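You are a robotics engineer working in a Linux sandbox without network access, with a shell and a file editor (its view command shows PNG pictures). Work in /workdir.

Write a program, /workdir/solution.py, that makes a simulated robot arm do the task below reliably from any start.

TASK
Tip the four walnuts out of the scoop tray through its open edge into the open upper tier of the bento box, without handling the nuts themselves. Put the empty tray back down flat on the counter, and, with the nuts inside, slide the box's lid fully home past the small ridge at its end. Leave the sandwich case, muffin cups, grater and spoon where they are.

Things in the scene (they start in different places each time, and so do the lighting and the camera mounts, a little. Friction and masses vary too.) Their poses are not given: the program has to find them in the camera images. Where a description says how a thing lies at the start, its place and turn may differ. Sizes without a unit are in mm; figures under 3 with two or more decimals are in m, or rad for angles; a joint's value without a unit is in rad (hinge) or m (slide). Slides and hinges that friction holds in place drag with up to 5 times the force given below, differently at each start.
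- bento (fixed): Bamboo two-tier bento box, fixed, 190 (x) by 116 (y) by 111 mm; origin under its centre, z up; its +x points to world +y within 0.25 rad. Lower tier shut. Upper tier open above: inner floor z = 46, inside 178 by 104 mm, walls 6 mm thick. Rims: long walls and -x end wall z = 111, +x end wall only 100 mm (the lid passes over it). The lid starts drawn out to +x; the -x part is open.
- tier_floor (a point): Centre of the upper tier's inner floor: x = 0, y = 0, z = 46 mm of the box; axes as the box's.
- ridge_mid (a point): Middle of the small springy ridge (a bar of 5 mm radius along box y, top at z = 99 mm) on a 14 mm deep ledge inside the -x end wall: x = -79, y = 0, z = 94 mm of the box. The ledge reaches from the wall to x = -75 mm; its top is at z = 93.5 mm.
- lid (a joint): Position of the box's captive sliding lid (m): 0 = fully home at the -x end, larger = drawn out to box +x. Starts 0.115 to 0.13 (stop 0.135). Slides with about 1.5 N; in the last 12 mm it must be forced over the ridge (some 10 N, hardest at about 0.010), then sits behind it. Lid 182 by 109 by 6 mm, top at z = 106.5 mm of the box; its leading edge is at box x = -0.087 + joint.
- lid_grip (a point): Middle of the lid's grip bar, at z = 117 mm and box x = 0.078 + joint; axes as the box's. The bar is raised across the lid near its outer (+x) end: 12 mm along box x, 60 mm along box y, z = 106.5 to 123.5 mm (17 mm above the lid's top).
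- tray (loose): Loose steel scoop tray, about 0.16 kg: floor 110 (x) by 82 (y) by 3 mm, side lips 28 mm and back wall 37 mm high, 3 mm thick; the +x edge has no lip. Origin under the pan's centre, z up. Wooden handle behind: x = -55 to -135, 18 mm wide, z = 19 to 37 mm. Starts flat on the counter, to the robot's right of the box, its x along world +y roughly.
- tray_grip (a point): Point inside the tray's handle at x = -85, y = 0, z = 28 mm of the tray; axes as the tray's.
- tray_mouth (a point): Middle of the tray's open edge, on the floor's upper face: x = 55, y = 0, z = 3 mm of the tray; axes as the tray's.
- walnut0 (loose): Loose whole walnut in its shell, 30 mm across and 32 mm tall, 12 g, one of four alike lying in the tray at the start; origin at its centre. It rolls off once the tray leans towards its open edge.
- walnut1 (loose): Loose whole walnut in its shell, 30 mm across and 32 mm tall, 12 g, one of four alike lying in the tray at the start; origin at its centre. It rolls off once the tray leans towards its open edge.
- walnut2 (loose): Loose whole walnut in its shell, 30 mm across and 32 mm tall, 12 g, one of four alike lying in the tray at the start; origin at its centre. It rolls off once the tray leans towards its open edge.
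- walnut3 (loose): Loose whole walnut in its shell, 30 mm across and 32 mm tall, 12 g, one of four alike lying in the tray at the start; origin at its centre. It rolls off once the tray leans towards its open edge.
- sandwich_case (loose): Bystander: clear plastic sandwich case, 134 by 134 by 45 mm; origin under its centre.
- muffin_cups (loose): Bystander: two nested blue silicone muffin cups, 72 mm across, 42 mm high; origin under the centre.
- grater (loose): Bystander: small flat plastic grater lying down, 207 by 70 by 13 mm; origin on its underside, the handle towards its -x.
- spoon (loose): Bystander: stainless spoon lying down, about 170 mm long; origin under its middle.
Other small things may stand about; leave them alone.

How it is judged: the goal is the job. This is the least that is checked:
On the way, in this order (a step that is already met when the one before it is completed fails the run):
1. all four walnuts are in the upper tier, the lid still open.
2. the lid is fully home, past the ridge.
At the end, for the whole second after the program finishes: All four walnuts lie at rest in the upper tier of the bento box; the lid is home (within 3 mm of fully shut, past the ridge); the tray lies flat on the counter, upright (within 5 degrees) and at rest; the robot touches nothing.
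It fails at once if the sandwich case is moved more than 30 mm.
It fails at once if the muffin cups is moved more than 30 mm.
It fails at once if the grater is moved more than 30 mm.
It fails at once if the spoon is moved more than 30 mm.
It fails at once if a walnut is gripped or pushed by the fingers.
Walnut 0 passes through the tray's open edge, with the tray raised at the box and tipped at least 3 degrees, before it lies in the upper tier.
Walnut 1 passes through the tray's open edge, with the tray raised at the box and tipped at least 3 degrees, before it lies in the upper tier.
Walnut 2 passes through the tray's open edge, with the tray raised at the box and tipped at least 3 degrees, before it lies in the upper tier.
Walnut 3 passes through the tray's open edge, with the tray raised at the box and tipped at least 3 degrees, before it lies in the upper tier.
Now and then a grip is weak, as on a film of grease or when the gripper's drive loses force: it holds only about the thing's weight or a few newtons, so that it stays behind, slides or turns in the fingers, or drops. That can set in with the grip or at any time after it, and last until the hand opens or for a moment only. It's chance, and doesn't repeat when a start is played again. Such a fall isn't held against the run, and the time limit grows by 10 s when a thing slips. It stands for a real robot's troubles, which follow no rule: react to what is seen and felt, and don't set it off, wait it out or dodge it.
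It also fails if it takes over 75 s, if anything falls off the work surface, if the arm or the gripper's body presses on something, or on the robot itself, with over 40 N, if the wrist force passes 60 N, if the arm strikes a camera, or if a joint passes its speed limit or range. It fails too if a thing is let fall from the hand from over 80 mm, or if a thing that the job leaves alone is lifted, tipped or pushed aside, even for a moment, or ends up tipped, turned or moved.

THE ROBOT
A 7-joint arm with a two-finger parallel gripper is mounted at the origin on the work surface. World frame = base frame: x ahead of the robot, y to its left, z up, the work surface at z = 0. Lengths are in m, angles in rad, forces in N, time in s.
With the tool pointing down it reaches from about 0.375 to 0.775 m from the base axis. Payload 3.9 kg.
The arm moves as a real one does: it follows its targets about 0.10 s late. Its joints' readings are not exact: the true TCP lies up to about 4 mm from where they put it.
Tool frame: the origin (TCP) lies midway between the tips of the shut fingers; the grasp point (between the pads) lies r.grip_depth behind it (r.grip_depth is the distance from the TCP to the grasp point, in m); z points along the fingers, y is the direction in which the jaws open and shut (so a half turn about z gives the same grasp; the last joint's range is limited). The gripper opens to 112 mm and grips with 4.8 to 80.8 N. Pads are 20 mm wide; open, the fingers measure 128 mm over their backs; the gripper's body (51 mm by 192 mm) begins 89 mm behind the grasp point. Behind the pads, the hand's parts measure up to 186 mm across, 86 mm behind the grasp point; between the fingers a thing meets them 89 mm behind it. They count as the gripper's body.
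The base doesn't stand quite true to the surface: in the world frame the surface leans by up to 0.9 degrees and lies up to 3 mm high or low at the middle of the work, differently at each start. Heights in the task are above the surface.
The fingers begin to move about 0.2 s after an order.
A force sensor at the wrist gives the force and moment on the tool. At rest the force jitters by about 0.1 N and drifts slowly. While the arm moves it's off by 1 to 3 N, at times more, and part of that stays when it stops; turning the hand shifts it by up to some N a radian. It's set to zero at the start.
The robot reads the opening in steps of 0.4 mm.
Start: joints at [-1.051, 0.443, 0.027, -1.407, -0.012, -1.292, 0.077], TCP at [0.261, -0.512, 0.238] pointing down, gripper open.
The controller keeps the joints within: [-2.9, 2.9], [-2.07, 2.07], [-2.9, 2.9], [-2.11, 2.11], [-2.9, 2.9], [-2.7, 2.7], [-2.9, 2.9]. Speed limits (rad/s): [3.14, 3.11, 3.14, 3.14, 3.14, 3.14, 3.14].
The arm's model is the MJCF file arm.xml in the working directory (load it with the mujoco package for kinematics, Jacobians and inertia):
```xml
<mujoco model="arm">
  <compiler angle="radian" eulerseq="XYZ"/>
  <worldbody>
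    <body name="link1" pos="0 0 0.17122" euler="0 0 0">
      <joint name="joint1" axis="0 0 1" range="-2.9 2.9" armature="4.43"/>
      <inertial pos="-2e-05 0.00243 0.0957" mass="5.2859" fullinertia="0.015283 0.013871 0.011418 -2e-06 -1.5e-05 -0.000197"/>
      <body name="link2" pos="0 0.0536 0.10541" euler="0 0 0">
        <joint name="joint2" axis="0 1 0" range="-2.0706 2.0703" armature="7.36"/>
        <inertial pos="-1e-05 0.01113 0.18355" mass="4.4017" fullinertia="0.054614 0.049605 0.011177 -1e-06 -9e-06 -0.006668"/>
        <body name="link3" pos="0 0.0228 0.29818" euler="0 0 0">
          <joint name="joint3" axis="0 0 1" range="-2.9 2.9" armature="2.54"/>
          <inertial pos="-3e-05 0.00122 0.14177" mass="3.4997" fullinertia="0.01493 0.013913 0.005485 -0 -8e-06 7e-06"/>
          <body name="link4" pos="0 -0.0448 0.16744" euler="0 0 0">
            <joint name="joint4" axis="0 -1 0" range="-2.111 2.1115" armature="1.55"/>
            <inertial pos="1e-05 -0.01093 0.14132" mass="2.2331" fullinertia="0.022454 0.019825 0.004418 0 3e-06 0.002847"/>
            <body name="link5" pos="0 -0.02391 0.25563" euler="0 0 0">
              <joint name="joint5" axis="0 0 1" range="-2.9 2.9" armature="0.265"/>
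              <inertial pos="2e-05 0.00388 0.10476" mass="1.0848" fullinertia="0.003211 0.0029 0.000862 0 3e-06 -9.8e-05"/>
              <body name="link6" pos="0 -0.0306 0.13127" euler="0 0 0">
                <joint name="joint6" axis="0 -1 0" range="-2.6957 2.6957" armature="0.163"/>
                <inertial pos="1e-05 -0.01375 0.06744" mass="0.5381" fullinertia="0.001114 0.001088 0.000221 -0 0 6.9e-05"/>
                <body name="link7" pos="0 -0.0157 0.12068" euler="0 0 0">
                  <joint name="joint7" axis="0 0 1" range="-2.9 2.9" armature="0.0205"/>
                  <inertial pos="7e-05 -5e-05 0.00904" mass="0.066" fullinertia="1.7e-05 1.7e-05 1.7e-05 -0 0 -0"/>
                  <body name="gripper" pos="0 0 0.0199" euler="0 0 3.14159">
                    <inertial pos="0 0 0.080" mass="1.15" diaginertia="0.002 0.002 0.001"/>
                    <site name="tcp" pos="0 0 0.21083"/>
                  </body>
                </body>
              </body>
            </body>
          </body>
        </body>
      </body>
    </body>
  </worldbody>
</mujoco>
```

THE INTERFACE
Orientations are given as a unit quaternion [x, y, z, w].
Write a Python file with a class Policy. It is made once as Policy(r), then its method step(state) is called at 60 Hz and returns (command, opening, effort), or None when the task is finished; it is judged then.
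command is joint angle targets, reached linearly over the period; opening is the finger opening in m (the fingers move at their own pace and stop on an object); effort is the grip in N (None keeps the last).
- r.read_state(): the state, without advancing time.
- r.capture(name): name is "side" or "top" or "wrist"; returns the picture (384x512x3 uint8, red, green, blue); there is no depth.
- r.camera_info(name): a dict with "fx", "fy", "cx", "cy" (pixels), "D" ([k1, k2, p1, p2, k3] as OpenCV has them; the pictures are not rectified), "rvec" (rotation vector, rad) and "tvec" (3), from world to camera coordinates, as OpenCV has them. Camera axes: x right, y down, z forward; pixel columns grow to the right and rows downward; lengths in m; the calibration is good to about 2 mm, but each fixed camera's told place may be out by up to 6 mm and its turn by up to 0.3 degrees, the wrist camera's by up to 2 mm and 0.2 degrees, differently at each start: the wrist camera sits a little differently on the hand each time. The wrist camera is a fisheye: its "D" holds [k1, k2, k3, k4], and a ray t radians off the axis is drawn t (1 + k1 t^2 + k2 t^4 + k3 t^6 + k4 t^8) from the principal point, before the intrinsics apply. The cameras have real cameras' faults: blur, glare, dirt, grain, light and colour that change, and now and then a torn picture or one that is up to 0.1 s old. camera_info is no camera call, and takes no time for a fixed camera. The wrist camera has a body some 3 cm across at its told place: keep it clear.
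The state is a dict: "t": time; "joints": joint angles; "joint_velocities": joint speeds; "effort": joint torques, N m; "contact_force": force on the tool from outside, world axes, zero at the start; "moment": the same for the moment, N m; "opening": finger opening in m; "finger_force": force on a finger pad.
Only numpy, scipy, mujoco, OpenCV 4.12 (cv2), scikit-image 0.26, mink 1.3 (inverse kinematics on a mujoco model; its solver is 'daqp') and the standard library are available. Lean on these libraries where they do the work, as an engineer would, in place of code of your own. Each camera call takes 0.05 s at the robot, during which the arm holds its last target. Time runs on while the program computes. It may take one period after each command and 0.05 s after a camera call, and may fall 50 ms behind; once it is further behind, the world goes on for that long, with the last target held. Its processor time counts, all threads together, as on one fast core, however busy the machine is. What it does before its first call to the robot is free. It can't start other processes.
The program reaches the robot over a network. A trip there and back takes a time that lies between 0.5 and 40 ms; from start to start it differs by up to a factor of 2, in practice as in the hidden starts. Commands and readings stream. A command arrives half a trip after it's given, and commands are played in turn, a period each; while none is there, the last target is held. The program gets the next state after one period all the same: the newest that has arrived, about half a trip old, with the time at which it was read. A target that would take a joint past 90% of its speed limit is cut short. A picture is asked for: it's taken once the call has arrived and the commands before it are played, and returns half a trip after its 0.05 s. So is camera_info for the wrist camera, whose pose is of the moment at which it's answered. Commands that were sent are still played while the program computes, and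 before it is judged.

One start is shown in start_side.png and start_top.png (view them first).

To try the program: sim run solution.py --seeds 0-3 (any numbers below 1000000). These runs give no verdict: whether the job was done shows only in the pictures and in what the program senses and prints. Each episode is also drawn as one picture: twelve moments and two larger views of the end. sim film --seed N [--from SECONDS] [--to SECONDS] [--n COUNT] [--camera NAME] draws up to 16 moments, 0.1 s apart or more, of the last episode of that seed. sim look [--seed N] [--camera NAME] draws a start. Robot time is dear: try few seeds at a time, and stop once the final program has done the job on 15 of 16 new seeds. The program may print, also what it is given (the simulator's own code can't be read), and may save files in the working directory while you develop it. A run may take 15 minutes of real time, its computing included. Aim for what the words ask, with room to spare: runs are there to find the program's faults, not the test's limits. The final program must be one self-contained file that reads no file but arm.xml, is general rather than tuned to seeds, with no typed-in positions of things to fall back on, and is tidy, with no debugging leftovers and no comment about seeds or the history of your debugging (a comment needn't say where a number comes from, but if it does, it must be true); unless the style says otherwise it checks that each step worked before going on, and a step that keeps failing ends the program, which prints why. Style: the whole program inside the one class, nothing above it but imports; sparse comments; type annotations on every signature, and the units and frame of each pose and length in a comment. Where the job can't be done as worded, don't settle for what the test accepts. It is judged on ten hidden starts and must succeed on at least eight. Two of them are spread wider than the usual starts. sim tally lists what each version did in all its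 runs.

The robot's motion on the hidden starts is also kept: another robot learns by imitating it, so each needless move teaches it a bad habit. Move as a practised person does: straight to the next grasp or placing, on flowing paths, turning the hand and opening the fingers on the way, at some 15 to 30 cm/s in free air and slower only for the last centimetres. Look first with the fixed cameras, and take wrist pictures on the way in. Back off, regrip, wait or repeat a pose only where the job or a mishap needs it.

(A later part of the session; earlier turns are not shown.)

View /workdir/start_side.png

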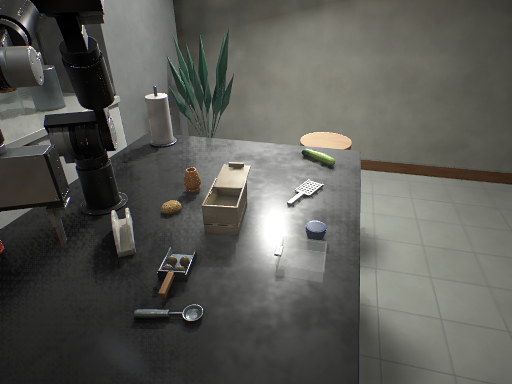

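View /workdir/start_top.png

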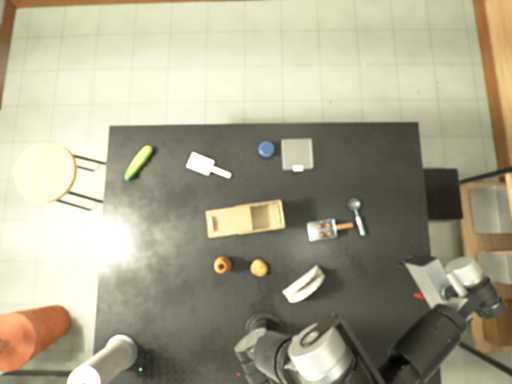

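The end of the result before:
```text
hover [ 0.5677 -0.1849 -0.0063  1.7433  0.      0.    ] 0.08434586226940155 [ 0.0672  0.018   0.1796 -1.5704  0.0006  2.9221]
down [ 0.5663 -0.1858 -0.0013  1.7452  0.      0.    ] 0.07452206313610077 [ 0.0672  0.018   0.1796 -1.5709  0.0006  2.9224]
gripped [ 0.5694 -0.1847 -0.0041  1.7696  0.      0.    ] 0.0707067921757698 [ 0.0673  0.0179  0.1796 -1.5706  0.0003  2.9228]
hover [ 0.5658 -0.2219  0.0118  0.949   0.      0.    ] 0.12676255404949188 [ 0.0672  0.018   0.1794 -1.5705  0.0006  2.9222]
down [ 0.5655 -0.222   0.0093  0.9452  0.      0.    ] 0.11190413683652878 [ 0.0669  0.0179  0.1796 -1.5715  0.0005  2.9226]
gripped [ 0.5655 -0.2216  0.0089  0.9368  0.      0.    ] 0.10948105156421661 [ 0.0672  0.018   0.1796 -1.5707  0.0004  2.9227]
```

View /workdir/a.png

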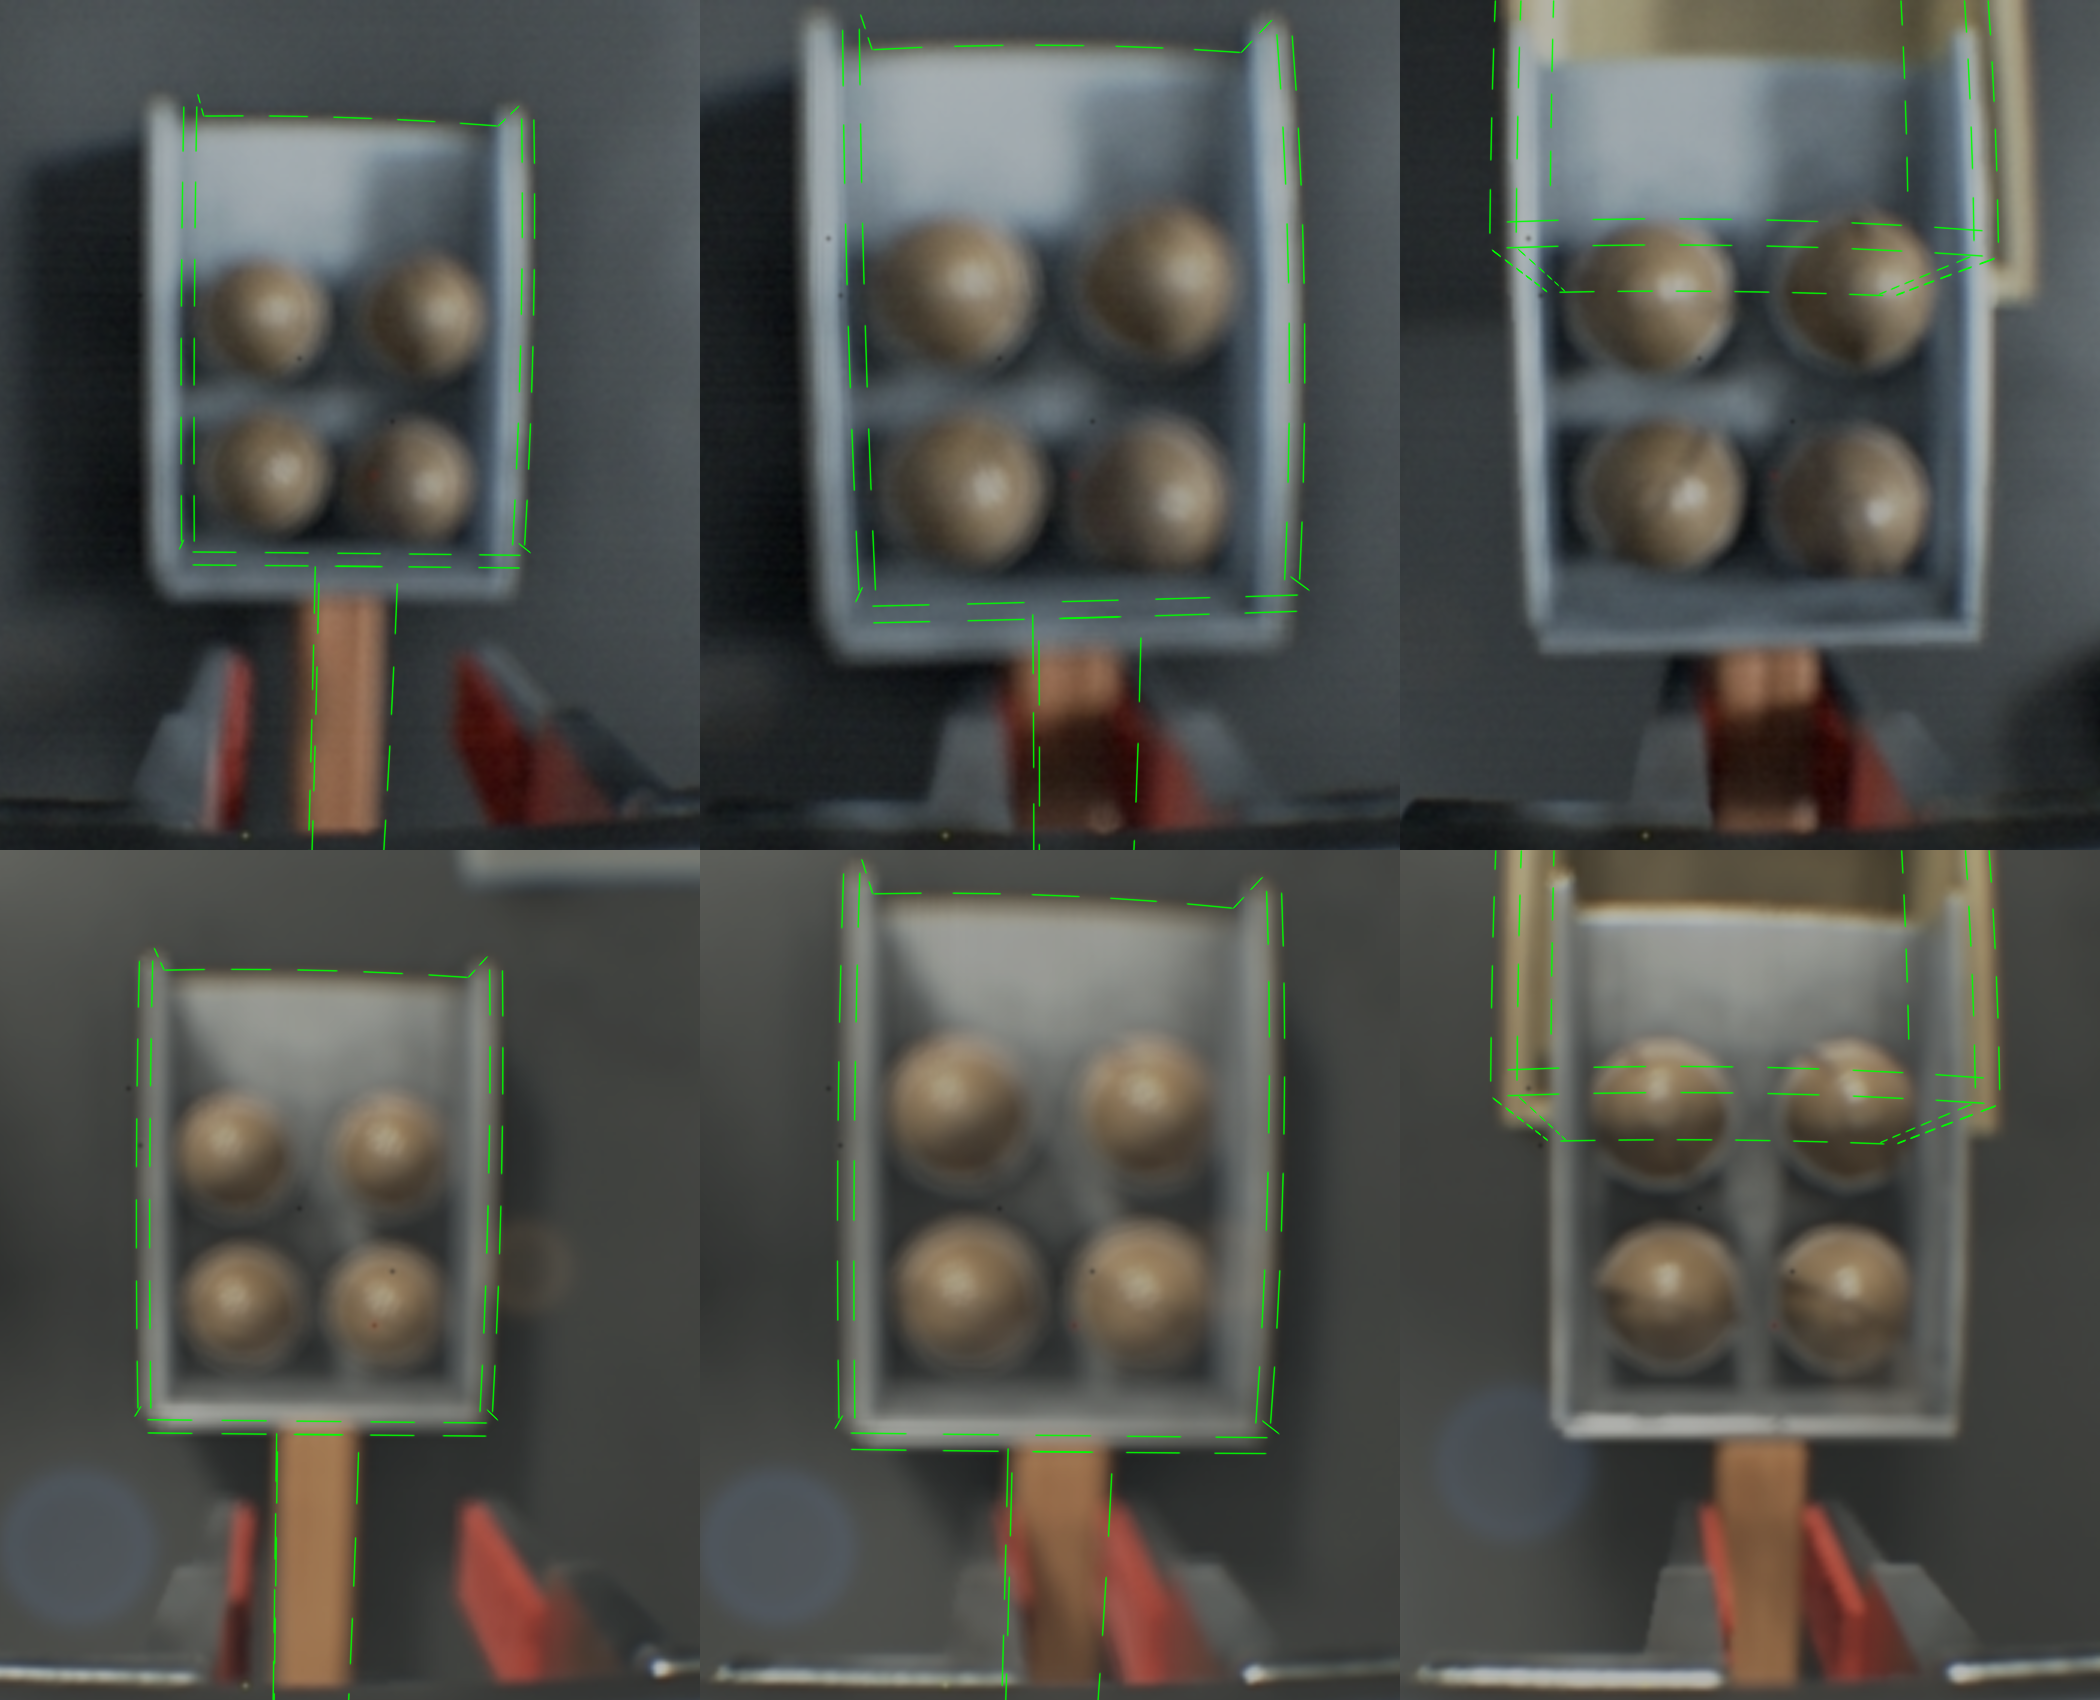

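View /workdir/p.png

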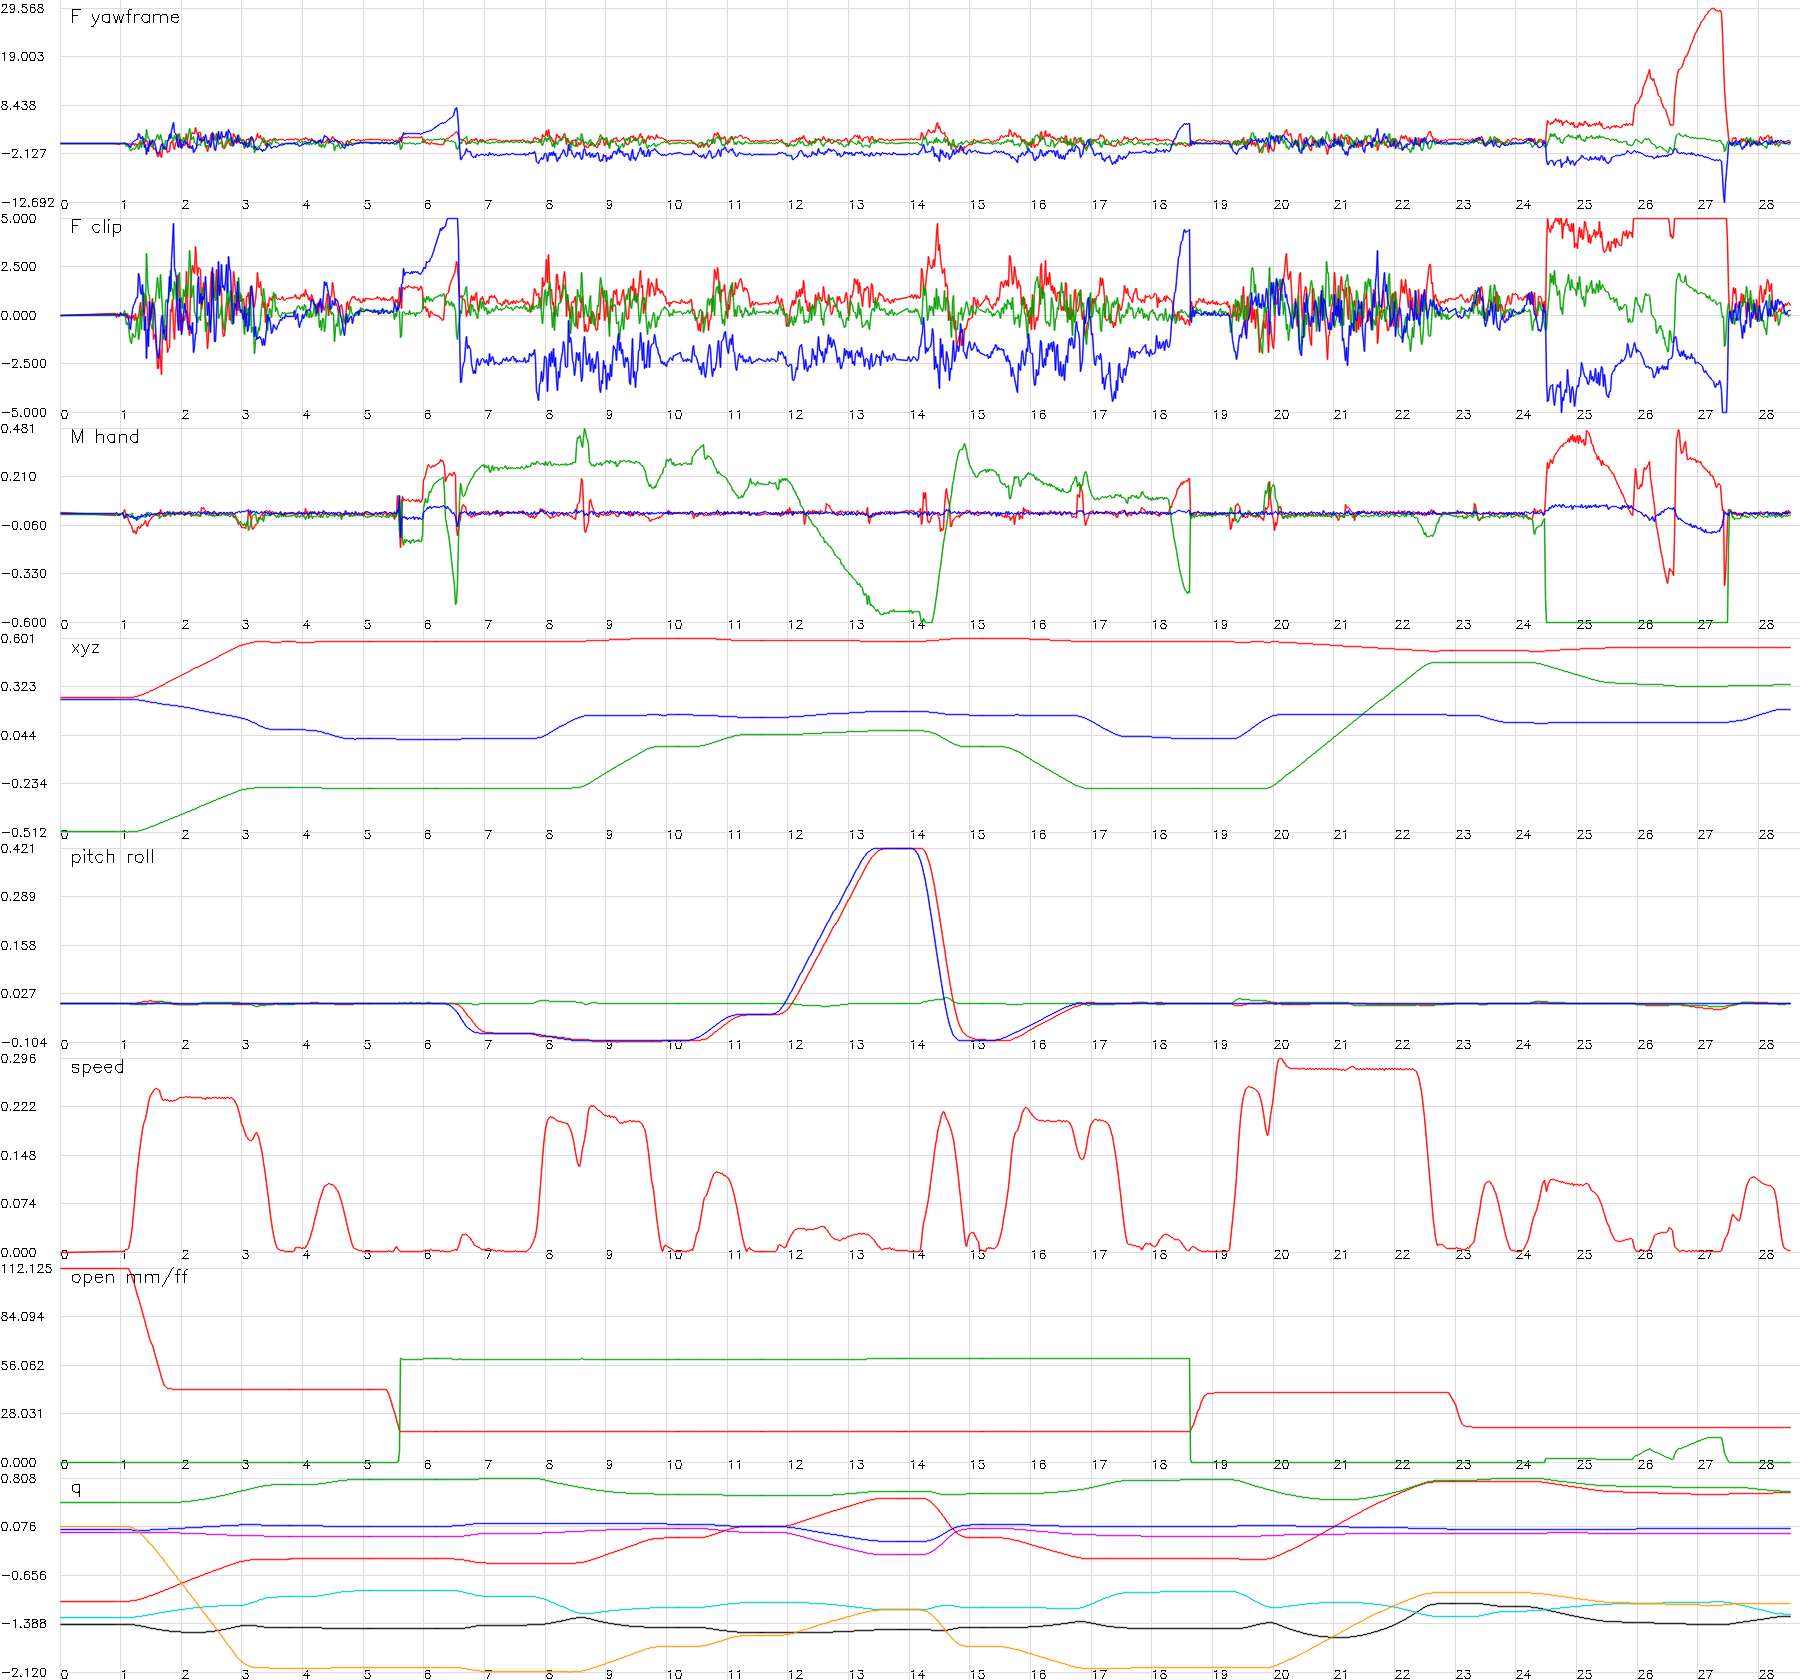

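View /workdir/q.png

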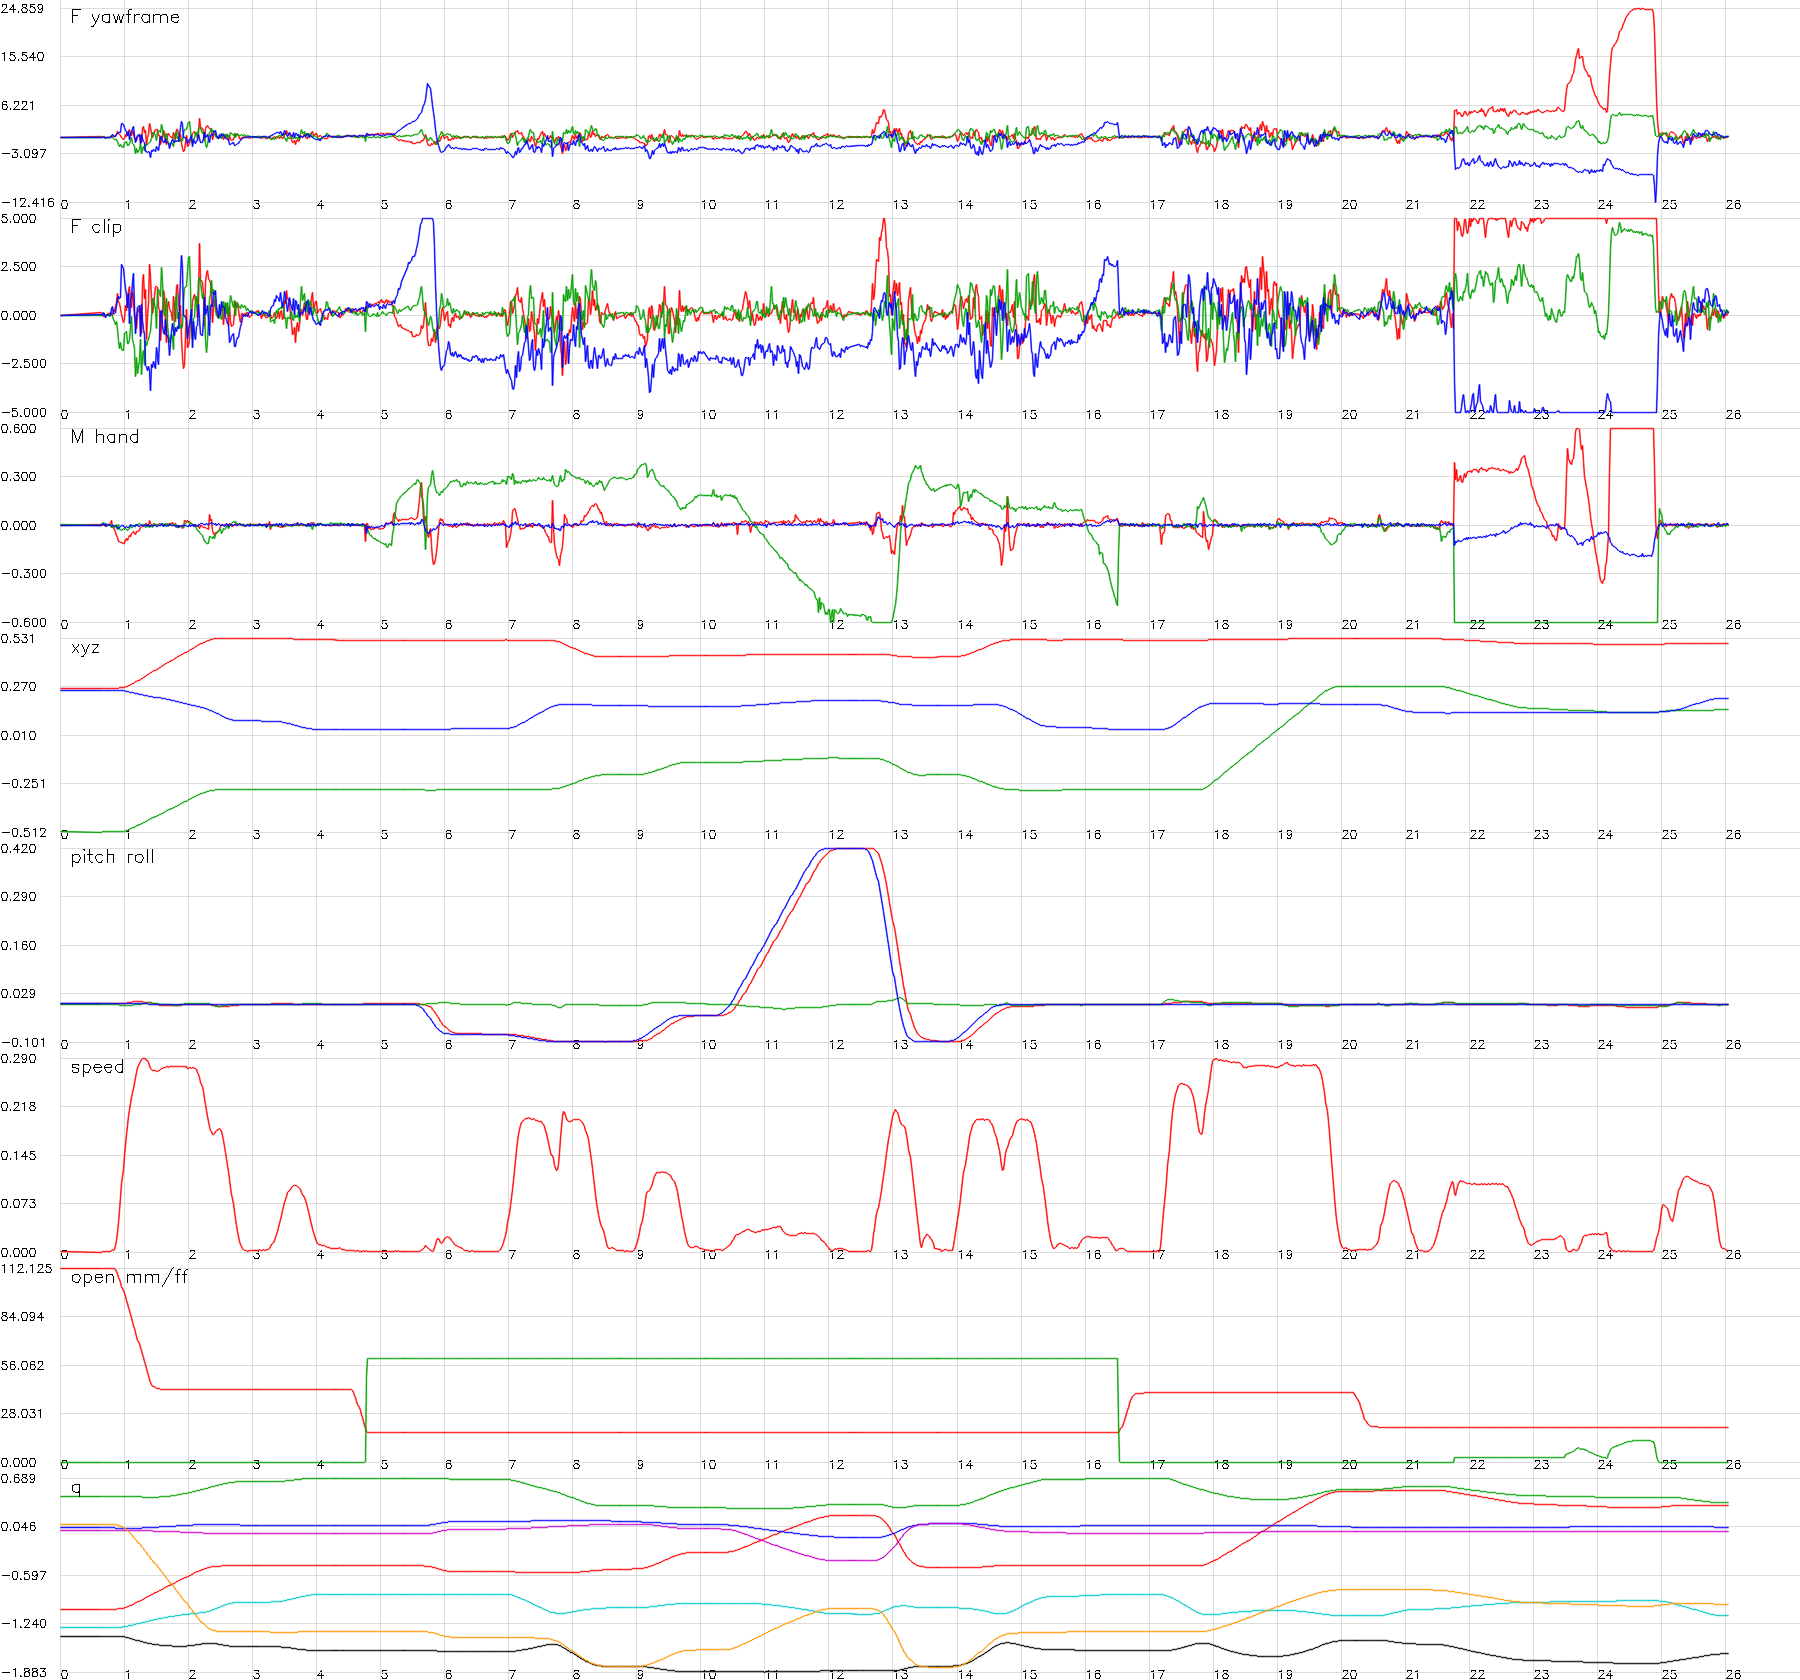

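```bash
cd /workdir; cat > m1.py <<'E'
import pickle,sys,numpy as np,mujoco
from scipy import ndimage
np.set_printoptions(precision=4,suppress=True,linewidth=200)
m=mujoco.MjModel.from_xml_path('arm.xml');d=mujoco.MjData(m)
for s in sys.argv[1:]:
    log,pics=pickle.load(open(f'data/run{s}.pkl','rb'));g=lambda k:np.array([l[0][k] for l in log]);t=g('t')
    V=[];R=[]
    for l in log:
        d.qpos=l[0]['joints'];d.qvel=l[0]['joint_velocities'];mujoco.mj_forward(m,d);v=np.zeros(6)
        mujoco.mj_objectVelocity(m,d,mujoco.mjtObj.mjOBJ_SITE,0,v,0);V.append(v);R.append(d.site_xmat[0].reshape(3,3)*[1,-1,-1])
    V=np.array(V);R=np.array(R);n=6
    A=(V[n:]-V[:-n])/np.maximum(t[n:]-t[:-n],.01)[:,None];Rm=R[n//2:-n//2];loc=lambda x:np.einsum('nij,ni->nj',Rm,x)
    M=loc(ndimage.uniform_filter1d(g('moment'),n+1,axis=0)[n//2:-n//2]);f=loc(A[:,3:]+[0,0,9.81]);al=loc(A[:,:3]);tt=t[n//2:-n//2]
    X=np.c_[f[:,0],al[:,1],np.ones(len(f))];T={p[0]:p[5] for p in pics}
    for nm,k in [('free',(tt<T['down'])|((tt>T['lid']-3)&(tt<T['lid']))),('full',(tt>T['gripped']+1)&(tt<T['over']+.8)),('empty',(tt>T['poured'])&(tt<T['back']+1.9))]:
        c=np.linalg.lstsq(X[k],M[k,1])[0];r=M[k,1]-X[k]@c;print(s,nm,c,r.std(),abs(r).max())
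    E=np.array([l[2]-l[1] for l in log])
    for p in pics: print(p[0],E[min(np.searchsorted(t,p[5]),len(t)-1)]*1000)
    print(np.unique(np.diff(t).round(3),return_counts=True))
E
python m1.py 1 2; sim film --seed 2 --from 10.6 --to 12.4 --n 16 --camera wrist
```

```text
1 free [ 0.1108  0.0179 -0.0063] 0.004763314509871288 0.010983471335067378
1 full [0.1645 0.0149 0.1252] 0.005645995622835625 0.022594606635797543
1 empty [0.1592 0.0115 0.0914] 0.0056233130745710035 0.019574362666568867
 [ 0. -0.  0. -0.  0.  0.]
 [ 0. -0.  0. -0.  0.  0.]
hover [ 0.4532 -0.2847  1.1107 -0.3715  0.7423 -1.468 ]
down [-0.024   0.1094 -0.2262  0.1213  0.0608  0.3841]
gripped [-0.2276  0.2543 -0.4326  1.2457  0.6651  1.4263]
ready [-0.0604 -0.0221  0.1544  0.4302  0.3713  0.2129]
over [ 0.0075  0.1876  0.0097  0.2625  0.1846 -0.0544]
poured [ 0.0771 -0.2639  0.1269 -0.5938  0.2502 -0.2933]
poured [ 0.0771 -0.2639  0.1269 -0.5938  0.2502 -0.2933]
back [-0.0749  1.039   0.1039  2.7551  2.6381  0.0849]
lid [ 0.4333 -0.8532  1.4344 -0.9276 -0.7627 -1.4269]
end [ 0.0751 -0.0186  0.4489 -0.6169 -0.0709 -0.7735]
end [ 0.0751 -0.0186  0.4489 -0.6169 -0.0709 -0.7735]
end [ 0.0751 -0.0186  0.4489 -0.6169 -0.0709 -0.7735]
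(array([0.017, 0.108, 0.175, 0.917]), array([1600,    7,    1,    1]))
2 free [ 0.1105  0.0172 -0.0012] 0.003204874934612985 0.010369391607773431
2 full [0.1661 0.0105 0.1276] 0.005243498952875948 0.02057391453261237
2 empty [0.1843 0.0311 0.0648] 0.0673290906149381 0.19835353205795664
 [ 0. -0. -0.  0.  0.  0.]
 [ 0. -0. -0.  0.  0.  0.]
hover [ 0.4346 -0.279   1.024  -0.3905 -0.4629 -1.5608]
down [ 0.1194  0.5458 -0.2591 -0.7991 -0.9159  0.4948]
gripped [-0.5051 -0.7681 -0.2677 -0.4629  1.2855  0.2827]
ready [ 0.8249 -0.1193  1.4675  0.8253  0.1109 -2.6519]
over [-0.3117 -0.0983 -0.4271 -0.9852 -0.5004  0.9924]
poured [-0.0184 -0.1678  0.1066 -0.6578 -0.3355 -0.9022]
poured [-0.0184 -0.1678  0.1066 -0.6578 -0.3355 -0.9022]
back [ 0.0373  0.4511 -0.2156  2.3774  2.2563  0.7762]
lid [ 0.2642 -0.9903  0.5954 -1.3483 -0.0888 -0.9832]
end [ 0.0119 -0.0501  0.3995 -0.251  -0.2185 -0.7138]
end [ 0.0119 -0.0501  0.3995 -0.251  -0.2185 -0.7138]
end [ 0.0119 -0.0501  0.3995 -0.251  -0.2185 -0.7138]
(array([0.017, 0.092, 0.158, 0.65 ]), array([1475,    7,    1,    1]))
picture: /workdir/pics/part_0_2.png
```

View /workdir/pics/part_0_2.png

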